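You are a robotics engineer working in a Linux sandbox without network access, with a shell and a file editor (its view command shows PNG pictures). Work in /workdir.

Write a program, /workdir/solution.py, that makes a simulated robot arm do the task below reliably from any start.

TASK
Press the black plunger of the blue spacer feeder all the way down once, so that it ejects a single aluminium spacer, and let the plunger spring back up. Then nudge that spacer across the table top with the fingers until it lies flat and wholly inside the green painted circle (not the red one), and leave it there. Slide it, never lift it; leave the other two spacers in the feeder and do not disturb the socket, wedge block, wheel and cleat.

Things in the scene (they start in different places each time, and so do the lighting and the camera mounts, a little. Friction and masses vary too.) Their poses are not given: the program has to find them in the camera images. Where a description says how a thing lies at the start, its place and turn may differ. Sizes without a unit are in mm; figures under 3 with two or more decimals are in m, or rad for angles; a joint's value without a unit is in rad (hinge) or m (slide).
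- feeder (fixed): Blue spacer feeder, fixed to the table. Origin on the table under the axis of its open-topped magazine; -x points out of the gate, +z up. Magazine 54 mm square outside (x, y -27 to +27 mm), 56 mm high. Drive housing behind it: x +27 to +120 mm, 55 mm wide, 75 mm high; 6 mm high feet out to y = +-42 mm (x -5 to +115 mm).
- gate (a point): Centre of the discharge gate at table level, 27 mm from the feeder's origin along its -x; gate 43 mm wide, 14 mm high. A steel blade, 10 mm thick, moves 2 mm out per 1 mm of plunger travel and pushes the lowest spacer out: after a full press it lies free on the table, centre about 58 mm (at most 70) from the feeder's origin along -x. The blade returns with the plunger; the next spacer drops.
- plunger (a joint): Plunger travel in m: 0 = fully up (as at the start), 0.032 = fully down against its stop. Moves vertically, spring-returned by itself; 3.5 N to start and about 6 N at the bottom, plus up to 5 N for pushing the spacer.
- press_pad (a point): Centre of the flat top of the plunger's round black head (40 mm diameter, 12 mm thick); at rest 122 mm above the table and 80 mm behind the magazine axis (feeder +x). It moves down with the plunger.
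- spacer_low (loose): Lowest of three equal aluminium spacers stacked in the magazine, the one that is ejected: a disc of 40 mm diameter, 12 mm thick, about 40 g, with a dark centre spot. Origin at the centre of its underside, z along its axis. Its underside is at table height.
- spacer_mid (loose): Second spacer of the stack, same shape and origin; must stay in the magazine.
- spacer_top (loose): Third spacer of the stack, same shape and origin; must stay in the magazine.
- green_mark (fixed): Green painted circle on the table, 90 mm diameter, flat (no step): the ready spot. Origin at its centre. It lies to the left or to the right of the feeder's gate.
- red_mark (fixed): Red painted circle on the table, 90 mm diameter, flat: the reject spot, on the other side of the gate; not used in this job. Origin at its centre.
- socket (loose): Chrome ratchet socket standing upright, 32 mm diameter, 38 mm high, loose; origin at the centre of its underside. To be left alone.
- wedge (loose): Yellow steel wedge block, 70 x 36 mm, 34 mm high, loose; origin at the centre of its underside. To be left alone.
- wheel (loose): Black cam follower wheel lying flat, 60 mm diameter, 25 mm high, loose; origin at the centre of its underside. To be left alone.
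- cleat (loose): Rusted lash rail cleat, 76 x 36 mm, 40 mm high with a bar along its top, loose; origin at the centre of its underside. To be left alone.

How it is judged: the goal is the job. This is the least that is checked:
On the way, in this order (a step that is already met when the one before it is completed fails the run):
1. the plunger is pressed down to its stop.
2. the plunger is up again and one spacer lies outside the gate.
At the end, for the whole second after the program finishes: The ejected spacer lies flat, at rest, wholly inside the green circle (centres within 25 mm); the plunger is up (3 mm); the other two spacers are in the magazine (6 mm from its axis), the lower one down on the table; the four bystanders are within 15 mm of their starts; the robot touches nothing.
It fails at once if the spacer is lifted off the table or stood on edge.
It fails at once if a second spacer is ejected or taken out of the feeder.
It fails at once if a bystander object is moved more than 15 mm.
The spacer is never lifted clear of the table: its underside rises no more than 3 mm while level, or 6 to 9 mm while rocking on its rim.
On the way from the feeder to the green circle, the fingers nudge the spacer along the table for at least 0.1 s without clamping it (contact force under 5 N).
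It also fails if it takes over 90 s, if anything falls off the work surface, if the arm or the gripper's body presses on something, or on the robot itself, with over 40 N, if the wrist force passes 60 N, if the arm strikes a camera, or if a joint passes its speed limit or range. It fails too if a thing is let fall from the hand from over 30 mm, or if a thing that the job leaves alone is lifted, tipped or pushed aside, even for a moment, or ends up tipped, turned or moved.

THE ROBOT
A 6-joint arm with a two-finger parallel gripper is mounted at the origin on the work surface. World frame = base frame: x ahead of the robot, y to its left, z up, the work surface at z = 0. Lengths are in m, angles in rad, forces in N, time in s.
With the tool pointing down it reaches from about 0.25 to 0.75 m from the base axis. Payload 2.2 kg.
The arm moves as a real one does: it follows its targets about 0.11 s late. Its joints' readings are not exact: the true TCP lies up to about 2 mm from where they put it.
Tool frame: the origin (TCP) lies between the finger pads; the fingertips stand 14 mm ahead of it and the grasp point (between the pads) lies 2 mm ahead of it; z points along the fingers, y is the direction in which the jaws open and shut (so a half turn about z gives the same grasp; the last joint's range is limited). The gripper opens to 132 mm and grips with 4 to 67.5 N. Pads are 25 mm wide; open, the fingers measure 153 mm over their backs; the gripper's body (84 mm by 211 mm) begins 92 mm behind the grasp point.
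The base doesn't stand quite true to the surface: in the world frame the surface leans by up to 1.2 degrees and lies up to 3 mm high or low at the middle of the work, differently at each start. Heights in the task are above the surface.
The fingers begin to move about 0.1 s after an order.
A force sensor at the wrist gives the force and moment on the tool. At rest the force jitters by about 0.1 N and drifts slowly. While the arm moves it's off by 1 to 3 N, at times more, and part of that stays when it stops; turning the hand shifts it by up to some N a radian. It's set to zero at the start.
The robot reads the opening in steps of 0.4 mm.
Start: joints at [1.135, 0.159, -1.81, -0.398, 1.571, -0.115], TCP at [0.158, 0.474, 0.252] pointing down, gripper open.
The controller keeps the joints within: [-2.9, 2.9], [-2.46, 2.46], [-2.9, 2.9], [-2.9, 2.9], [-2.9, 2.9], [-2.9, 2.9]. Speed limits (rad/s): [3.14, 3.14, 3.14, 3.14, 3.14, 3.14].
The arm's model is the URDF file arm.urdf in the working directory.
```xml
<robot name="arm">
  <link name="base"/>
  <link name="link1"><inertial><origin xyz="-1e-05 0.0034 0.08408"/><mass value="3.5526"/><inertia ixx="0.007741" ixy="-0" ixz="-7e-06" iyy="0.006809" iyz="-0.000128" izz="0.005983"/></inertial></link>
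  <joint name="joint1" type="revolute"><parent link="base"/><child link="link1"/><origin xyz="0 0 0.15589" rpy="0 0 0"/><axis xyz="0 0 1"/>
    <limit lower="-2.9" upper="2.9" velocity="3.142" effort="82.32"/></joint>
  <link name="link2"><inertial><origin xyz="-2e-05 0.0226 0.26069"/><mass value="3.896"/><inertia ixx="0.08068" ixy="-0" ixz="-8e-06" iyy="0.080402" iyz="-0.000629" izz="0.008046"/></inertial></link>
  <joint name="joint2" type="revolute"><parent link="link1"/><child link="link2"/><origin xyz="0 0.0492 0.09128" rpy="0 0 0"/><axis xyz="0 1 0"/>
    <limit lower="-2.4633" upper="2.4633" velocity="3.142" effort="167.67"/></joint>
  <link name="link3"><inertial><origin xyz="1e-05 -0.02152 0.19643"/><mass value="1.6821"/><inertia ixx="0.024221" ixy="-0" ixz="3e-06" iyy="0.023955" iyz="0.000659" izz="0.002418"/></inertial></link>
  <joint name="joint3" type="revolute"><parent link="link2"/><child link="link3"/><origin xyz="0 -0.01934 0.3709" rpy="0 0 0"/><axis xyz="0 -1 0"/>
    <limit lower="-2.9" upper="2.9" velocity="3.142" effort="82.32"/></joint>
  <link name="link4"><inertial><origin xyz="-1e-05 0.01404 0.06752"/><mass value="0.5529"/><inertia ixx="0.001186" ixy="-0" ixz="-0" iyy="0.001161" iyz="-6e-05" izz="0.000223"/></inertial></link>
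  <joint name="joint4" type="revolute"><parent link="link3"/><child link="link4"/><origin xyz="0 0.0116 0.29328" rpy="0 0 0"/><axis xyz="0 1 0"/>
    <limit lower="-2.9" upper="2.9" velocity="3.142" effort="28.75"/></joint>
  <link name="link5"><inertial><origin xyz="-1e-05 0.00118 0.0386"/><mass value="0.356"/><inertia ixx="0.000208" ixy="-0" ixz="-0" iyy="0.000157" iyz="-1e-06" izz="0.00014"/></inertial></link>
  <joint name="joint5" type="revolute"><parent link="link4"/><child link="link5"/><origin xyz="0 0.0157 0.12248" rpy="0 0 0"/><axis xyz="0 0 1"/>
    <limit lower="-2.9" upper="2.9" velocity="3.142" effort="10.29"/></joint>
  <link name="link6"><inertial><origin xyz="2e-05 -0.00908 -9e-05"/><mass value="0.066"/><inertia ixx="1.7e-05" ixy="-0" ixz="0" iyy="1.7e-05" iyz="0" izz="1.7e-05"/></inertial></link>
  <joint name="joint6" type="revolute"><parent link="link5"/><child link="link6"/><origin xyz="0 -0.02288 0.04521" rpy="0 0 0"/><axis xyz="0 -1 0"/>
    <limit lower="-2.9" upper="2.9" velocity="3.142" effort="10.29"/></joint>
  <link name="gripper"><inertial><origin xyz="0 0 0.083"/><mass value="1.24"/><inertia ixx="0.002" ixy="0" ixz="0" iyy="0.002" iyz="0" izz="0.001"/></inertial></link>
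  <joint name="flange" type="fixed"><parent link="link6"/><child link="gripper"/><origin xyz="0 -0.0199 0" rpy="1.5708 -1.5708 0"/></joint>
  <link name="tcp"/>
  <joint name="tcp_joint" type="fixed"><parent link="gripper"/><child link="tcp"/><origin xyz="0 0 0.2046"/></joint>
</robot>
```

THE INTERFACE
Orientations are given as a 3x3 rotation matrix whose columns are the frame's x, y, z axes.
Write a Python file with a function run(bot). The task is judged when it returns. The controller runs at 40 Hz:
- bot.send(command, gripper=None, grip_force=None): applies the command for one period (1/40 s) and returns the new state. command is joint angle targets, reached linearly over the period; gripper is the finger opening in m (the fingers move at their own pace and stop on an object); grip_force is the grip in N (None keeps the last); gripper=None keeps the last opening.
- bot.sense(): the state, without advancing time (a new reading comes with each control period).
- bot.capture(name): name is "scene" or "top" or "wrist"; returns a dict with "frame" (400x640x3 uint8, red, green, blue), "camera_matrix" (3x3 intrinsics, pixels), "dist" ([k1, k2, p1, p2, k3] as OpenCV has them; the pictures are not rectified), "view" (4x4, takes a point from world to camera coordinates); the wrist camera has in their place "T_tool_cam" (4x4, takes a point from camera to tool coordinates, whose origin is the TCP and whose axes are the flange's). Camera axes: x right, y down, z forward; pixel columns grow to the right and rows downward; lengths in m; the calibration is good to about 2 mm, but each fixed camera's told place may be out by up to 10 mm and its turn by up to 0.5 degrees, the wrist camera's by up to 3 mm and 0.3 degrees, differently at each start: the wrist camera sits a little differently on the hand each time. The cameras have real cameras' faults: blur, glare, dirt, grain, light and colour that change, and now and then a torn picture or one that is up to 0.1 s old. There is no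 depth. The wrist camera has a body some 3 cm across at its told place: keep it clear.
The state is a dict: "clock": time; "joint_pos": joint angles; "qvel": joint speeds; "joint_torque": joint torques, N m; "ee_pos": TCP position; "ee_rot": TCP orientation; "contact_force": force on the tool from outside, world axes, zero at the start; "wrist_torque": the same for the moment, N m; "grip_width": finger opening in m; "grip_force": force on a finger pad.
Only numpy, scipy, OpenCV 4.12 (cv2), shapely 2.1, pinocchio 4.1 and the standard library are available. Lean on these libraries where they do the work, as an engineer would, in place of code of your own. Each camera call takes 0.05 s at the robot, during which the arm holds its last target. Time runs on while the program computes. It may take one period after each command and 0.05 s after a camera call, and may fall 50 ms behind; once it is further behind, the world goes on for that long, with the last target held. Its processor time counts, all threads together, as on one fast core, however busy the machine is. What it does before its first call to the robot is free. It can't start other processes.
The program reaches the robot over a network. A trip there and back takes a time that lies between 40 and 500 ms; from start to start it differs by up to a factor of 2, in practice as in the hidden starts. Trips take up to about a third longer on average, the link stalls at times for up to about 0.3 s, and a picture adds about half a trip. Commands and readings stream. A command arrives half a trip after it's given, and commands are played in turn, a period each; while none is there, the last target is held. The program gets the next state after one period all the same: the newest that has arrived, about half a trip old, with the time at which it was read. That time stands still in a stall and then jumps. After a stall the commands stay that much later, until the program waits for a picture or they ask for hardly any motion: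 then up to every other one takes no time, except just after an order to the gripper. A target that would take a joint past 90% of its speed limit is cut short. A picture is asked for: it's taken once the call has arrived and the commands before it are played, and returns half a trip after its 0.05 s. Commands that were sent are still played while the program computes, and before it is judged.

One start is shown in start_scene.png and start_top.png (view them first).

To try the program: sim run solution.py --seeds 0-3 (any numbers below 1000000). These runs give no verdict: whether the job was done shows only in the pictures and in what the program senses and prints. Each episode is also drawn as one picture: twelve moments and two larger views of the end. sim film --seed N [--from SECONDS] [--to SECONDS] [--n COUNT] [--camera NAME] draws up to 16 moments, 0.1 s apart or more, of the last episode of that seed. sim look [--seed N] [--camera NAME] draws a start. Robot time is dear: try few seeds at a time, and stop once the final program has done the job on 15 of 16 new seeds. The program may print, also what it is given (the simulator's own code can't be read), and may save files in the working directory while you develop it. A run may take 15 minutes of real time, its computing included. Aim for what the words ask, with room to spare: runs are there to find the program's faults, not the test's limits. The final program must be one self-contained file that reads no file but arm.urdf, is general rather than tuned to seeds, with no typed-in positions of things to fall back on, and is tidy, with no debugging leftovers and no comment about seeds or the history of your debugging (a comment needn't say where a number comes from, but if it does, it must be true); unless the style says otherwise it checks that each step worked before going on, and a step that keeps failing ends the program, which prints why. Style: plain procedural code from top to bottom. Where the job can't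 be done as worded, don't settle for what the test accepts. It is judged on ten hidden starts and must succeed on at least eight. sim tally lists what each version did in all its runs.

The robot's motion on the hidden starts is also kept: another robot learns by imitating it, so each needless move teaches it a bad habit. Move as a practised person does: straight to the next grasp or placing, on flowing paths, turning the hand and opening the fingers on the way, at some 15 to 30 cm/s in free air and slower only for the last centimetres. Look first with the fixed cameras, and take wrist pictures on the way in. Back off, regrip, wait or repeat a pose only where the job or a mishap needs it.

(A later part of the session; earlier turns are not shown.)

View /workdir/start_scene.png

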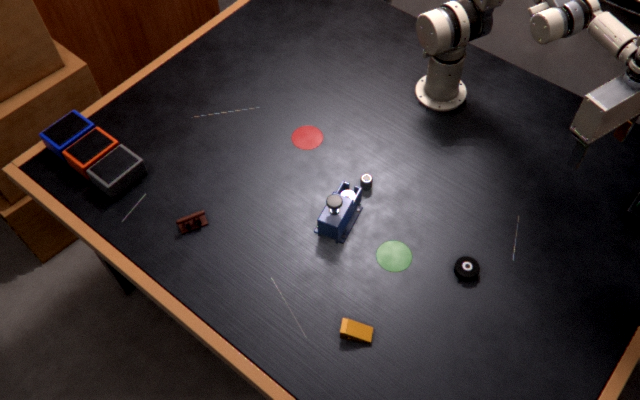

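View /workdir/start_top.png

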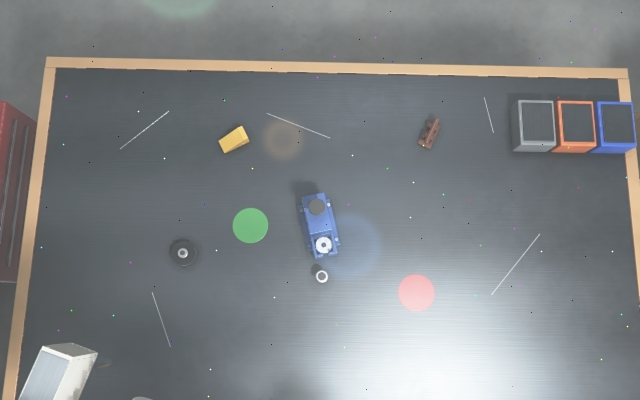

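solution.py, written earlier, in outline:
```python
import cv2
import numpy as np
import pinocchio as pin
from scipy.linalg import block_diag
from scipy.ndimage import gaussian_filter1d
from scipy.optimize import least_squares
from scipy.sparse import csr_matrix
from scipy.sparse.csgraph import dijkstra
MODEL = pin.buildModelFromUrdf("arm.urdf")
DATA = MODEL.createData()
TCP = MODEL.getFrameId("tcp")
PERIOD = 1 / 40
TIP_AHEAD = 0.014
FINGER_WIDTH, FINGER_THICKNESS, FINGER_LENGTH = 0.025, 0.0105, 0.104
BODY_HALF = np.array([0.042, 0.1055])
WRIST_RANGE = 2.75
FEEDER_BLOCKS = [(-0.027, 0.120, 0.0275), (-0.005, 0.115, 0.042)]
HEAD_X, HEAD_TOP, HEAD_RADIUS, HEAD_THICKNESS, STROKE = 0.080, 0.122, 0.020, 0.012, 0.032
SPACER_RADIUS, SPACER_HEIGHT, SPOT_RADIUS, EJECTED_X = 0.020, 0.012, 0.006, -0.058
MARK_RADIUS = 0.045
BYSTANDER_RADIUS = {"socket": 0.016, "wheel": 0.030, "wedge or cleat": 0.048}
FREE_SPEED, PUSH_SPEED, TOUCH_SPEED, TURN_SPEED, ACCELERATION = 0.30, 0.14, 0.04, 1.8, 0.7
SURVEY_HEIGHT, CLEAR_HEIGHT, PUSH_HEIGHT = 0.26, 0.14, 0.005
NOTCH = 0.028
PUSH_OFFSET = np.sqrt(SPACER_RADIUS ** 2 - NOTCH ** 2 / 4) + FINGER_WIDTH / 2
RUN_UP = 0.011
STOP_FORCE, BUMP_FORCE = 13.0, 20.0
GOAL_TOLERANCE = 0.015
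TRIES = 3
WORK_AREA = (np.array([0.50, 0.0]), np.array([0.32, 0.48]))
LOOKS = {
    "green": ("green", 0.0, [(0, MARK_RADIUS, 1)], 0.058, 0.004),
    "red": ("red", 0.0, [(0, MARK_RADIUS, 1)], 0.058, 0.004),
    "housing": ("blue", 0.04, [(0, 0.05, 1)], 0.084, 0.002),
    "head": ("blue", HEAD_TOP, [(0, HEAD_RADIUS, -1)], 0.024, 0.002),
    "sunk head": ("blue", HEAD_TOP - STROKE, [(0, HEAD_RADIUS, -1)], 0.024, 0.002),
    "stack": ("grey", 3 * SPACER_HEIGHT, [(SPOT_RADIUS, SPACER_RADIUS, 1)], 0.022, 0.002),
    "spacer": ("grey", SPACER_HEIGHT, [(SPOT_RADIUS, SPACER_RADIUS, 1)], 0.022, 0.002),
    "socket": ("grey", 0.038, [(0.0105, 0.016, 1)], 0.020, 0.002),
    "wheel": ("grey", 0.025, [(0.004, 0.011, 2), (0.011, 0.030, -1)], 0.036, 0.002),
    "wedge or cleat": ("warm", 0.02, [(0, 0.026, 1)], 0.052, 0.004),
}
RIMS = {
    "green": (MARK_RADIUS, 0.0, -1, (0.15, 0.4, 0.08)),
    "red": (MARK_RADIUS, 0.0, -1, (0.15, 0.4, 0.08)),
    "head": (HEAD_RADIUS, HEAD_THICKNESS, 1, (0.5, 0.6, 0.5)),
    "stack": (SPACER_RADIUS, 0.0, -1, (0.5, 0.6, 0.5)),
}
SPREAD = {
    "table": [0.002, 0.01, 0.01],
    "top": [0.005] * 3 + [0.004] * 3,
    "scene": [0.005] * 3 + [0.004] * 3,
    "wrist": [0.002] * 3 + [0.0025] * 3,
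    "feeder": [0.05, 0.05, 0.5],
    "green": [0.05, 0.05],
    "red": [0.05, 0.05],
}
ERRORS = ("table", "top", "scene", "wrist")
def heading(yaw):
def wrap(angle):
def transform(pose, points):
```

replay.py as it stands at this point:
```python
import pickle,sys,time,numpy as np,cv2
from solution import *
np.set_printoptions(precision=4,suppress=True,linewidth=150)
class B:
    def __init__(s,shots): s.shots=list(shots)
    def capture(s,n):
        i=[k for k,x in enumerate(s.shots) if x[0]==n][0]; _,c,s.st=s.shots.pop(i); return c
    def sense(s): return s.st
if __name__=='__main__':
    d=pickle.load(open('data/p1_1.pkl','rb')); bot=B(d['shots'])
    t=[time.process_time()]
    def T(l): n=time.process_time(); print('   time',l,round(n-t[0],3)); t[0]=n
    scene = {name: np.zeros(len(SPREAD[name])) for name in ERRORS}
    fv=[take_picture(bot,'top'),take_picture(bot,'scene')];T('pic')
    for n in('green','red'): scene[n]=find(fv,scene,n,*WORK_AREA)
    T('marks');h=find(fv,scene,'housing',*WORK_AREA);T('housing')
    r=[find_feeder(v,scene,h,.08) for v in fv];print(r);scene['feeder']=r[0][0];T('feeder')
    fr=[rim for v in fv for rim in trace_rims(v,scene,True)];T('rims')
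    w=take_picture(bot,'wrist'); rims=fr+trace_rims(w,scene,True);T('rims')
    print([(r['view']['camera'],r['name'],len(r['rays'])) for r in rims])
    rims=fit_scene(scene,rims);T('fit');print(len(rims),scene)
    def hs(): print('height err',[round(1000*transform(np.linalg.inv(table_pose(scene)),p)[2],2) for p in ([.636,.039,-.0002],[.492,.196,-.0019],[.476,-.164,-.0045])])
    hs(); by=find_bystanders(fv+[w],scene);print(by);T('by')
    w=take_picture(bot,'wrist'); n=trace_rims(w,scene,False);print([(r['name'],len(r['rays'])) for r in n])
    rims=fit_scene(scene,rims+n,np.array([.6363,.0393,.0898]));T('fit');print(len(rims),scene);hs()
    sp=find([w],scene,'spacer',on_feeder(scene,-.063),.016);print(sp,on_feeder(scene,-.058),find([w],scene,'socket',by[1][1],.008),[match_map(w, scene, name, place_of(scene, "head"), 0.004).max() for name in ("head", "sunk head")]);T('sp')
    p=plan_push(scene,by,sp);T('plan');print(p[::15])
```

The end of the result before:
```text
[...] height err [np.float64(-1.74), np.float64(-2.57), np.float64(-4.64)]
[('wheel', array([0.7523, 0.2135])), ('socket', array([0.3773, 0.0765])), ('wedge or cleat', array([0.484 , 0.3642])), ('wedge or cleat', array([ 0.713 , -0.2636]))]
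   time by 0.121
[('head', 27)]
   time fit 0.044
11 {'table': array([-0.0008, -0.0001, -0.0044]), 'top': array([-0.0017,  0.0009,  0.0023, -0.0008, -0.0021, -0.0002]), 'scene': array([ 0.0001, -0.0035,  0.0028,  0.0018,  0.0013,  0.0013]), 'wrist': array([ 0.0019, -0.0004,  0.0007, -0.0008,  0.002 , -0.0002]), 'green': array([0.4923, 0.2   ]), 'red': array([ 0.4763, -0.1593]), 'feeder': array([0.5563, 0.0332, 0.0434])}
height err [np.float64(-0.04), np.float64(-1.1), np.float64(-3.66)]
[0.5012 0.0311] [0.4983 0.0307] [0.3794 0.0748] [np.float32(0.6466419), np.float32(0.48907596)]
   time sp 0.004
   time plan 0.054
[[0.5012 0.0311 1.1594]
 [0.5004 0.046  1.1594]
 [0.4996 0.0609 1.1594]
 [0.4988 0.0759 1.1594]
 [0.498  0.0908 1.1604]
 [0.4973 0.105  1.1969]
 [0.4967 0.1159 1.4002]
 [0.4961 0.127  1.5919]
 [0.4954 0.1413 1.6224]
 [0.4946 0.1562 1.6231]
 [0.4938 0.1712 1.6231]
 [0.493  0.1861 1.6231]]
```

```bash
cd /workdir; cat > viz.py <<'E'
from replay import *
def crops(rims):
    out=[]
    for r in rims:
        v=r['view']; uv=r['rays']@v['matrix'].T; uv=uv[:,:2]/uv[:,2:]
        c=(uv.max(0)+uv.min(0))/2; h=max(np.ptp(uv,axis=0).max()*.65,8); k=380/(2*h)
        M=np.array([[k,0,190-k*c[0]],[0,k,190-k*c[1]]])
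        im=cv2.warpAffine(v['rgb'][...,::-1].astype(np.uint8),M,(380,380),flags=cv2.INTER_NEAREST)
        for p in uv@M[:,:2].T+M[:,2]: cv2.circle(im,np.round(p).astype(int),2,(0,255,255),-1)
        cv2.putText(im,v['camera']+' '+r['name'],(2,14),0,.5,(0,0,255),1); out.append(im)
    while len(out)%4: out.append(0*out[0])
    return np.vstack([np.hstack(out[i:i+4]) for i in range(0,len(out),4)])
def harm(r,scene):
    pose=camera_pose(r['view'],scene); rays=r['rays']@pose[:3,:3].T
    P=pose[:2,3]+rays[:,:2]*((r['heights']-pose[2,3])/rays[:,2])[:,None]; d=P-place_of(scene,r['name'])
    a=np.arctan2(d[:,1],d[:,0]); W=np.column_stack([a*0+1,heading(a),heading(2*a)]); e=np.hypot(*d.T)-RIMS[r['name']][0]
    c=np.linalg.lstsq(W,e,rcond=None)[0]; return (c*1000).round(2), round(1000*(e-W@c).std(),2)
if __name__=='__main__':
    d=pickle.load(open('data/p1_1.pkl','rb')); bot=B(d['shots'])
    scene = {name: np.zeros(len(SPREAD[name])) for name in ERRORS}
    fv=[take_picture(bot,'top'),take_picture(bot,'scene')]
    for n in('green','red'): scene[n]=find(fv,scene,n,*WORK_AREA)
    scene['feeder']=np.array([.56,.03,.05])
    w=take_picture(bot,'wrist'); rims=[rim for v in fv+[w] for rim in trace_rims(v,scene,True)]
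    rims=fit_scene(scene,rims)
    w=take_picture(bot,'wrist'); rims+=trace_rims(w,scene,False)
    cv2.imwrite('m0.png',crops(rims))
    for r in rims: print(r['view']['camera'],r['name'],*harm(r,scene))
    scene['table']=np.array([-.0028,.0065,-.0193]);scene['wrist']*=0;scene['top']*=0;scene['scene']*=0;print()
    for r in rims: print(r['view']['camera'],r['name'],*harm(r,scene))
E
python3 viz.py
```

View /workdir/m0.png

```text
top green [-0.17 -0.03  0.12  0.02  0.13] 0.24
top red [ 0.06 -0.25 -0.41 -0.05 -0.04] 0.17
top stack [-1.23  0.56 -0.07  0.6   0.35] 0.68
top head [-1.62 -0.1   0.38 -0.16 -0.48] 0.56
scene green [-0.18 -0.21 -0.38 -0.   -0.08] 0.21
scene red [ 1.35  0.42  0.55 -0.17  0.22] 0.36
wrist green [ 0.11  0.06  0.05 -0.05 -0.02] 0.17
wrist red [ 0.07 -0.01  0.   -0.01 -0.13] 0.17
wrist stack [-0.4   0.59  0.01  0.16  0.11] 0.37
wrist head [-0.95 -0.59 -0.06 -0.22 -0.13] 0.26

top green [-0.29  1.38 -5.97 -0.17 -0.01] 0.25
top red [-0.05  1.21 -8.21 -0.46 -0.12] 0.18
top stack [-1.87  2.68 -6.69  0.11 -0.21] 0.73
top head [-2.04  2.91 -5.24 -0.26 -0.94] 0.59
scene green [-0.12  5.33  0.35  0.25  0.06] 0.21
scene red [ 1.52  5.55 -0.39  0.06  0.4 ] 0.36
wrist green [ 0.36 -0.78  1.6   0.03 -0.12] 0.17
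wrist red [ 0.59 -1.6  -1.17  0.02  0.02] 0.17
wrist stack [-0.28  0.45  0.8   0.17  0.11] 0.37
wrist head [-0.85  0.62  1.04 -0.24 -0.1 ] 0.25
```

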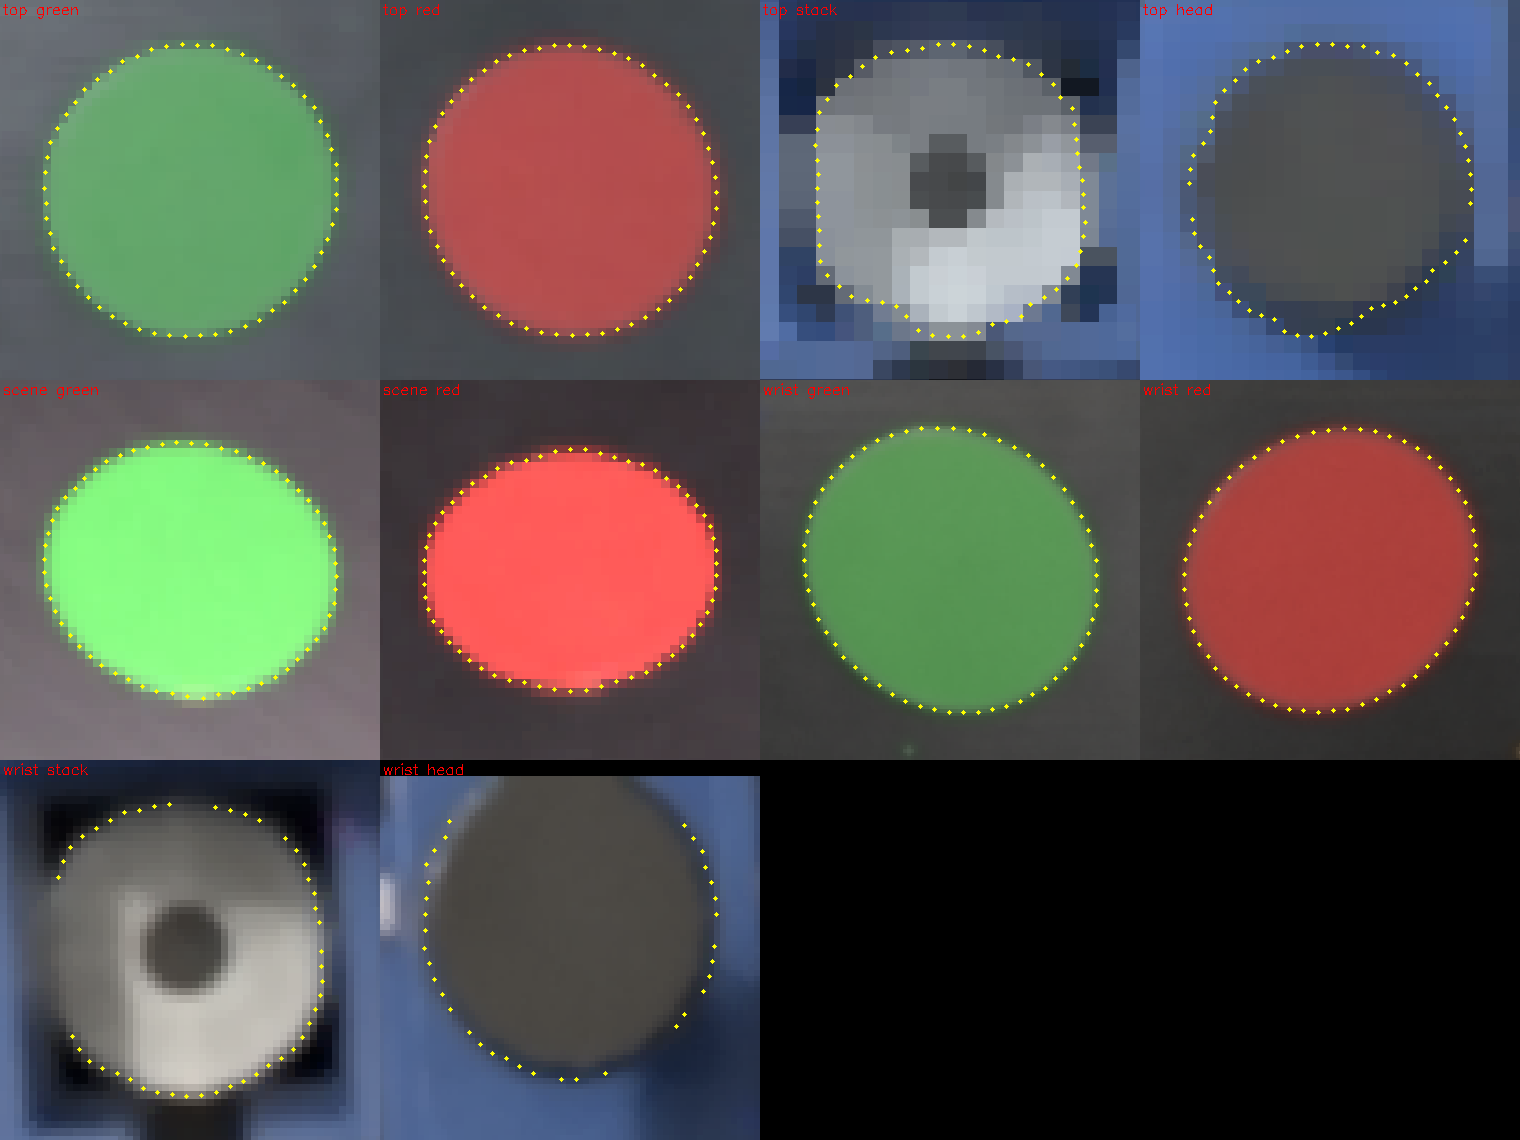

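```bash
cd /workdir; cat > t2.py <<'E'
from viz import *
import solution as S
d=pickle.load(open('data/p1_1.pkl','rb'))
for med in (1,0):
  for gam in (1,1.6,2.2):
   for mode in ('chroma','own'):
    bot=B(d['shots']); scene = {name: np.zeros(len(SPREAD[name])) for name in ERRORS}
    vs=[take_picture(bot,n) for n in('top','scene','wrist')]
    for v,sh in zip(vs,d['shots']):
        if not med: v['rgb']=cv2.undistort(sh[1]['frame'],v['matrix'],sh[1]['dist']).astype(np.float32)
        v['rgb']=(255*(v['rgb']/255)**gam).astype(np.float32)
    scene.update(table=np.array([-.0028,.0065,-.0193]),green=np.array([.493,.202]),red=np.array([.477,-.157]))
    o=[]
    for v in vs:
        for n in('green','red'):
            c=find([v],scene,n,scene[n],.03); cl,f=S.colour_level,S.find
            if mode=='own': S.find=lambda *a,**k:c; S.colour_level=lambda rgb,col:rgb[...,1 if col=='green' else 0]
            r=trace_rim(v,scene,n,scene[n],.03); S.colour_level,S.find=cl,f
            s2=dict(scene); s2[n]=c
            o.append(harm(r,s2)[0][0] if r else np.nan)
    print(med,gam,mode,np.array(o))
f=d['shots'][2][1]['frame']; print(f[178,114:127].T); print(f[192,432:445].T)
E
python3 t2.py
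```

```text
1 1 chroma [-0.07  0.35  0.03  1.65  0.38  0.64]
1 1 own [-0.28  0.22 -0.02  1.44  0.33  0.61]
1 1.6 chroma [-0.34 -0.08 -0.33  1.11 -0.03  0.07]
1 1.6 own [-0.39 -0.09 -0.3   1.04  0.15  0.26]
1 2.2 chroma [-0.55 -0.44 -0.63  0.78 -0.25 -0.23]
1 2.2 own [-0.53 -0.39 -0.57  0.74 -0.03 -0.05]
0 1 chroma [0.05 0.38 0.04 1.7  0.37 0.56]
0 1 own [-0.22  0.25 -0.    1.45  0.33  0.62]
0 1.6 chroma [-0.36 -0.16 -0.38  1.11 -0.07  0.03]
0 1.6 own [-0.37 -0.08 -0.3   1.05  0.15  0.26]
0 2.2 chroma [-0.61 -0.51 -0.7   0.75 -0.29 -0.24]
0 2.2 own [-0.48 -0.36 -0.56  0.74 -0.03 -0.05]
[[ 67  62  60  59  58  67  81  90  89  86  87  87  86]
 [ 68  64  65  69  76  95 119 138 143 145 147 148 148]
 [ 66  61  59  58  57  66  79  88  86  84  84  84  82]]
[[ 61  64  67  75  85 110 132 150 159 162 167 167 171]
 [ 59  59  57  57  53  64  69  72  70  66  67  64  67]
 [ 58  58  56  55  51  61  66  68  66  62  63  60  62]]
```

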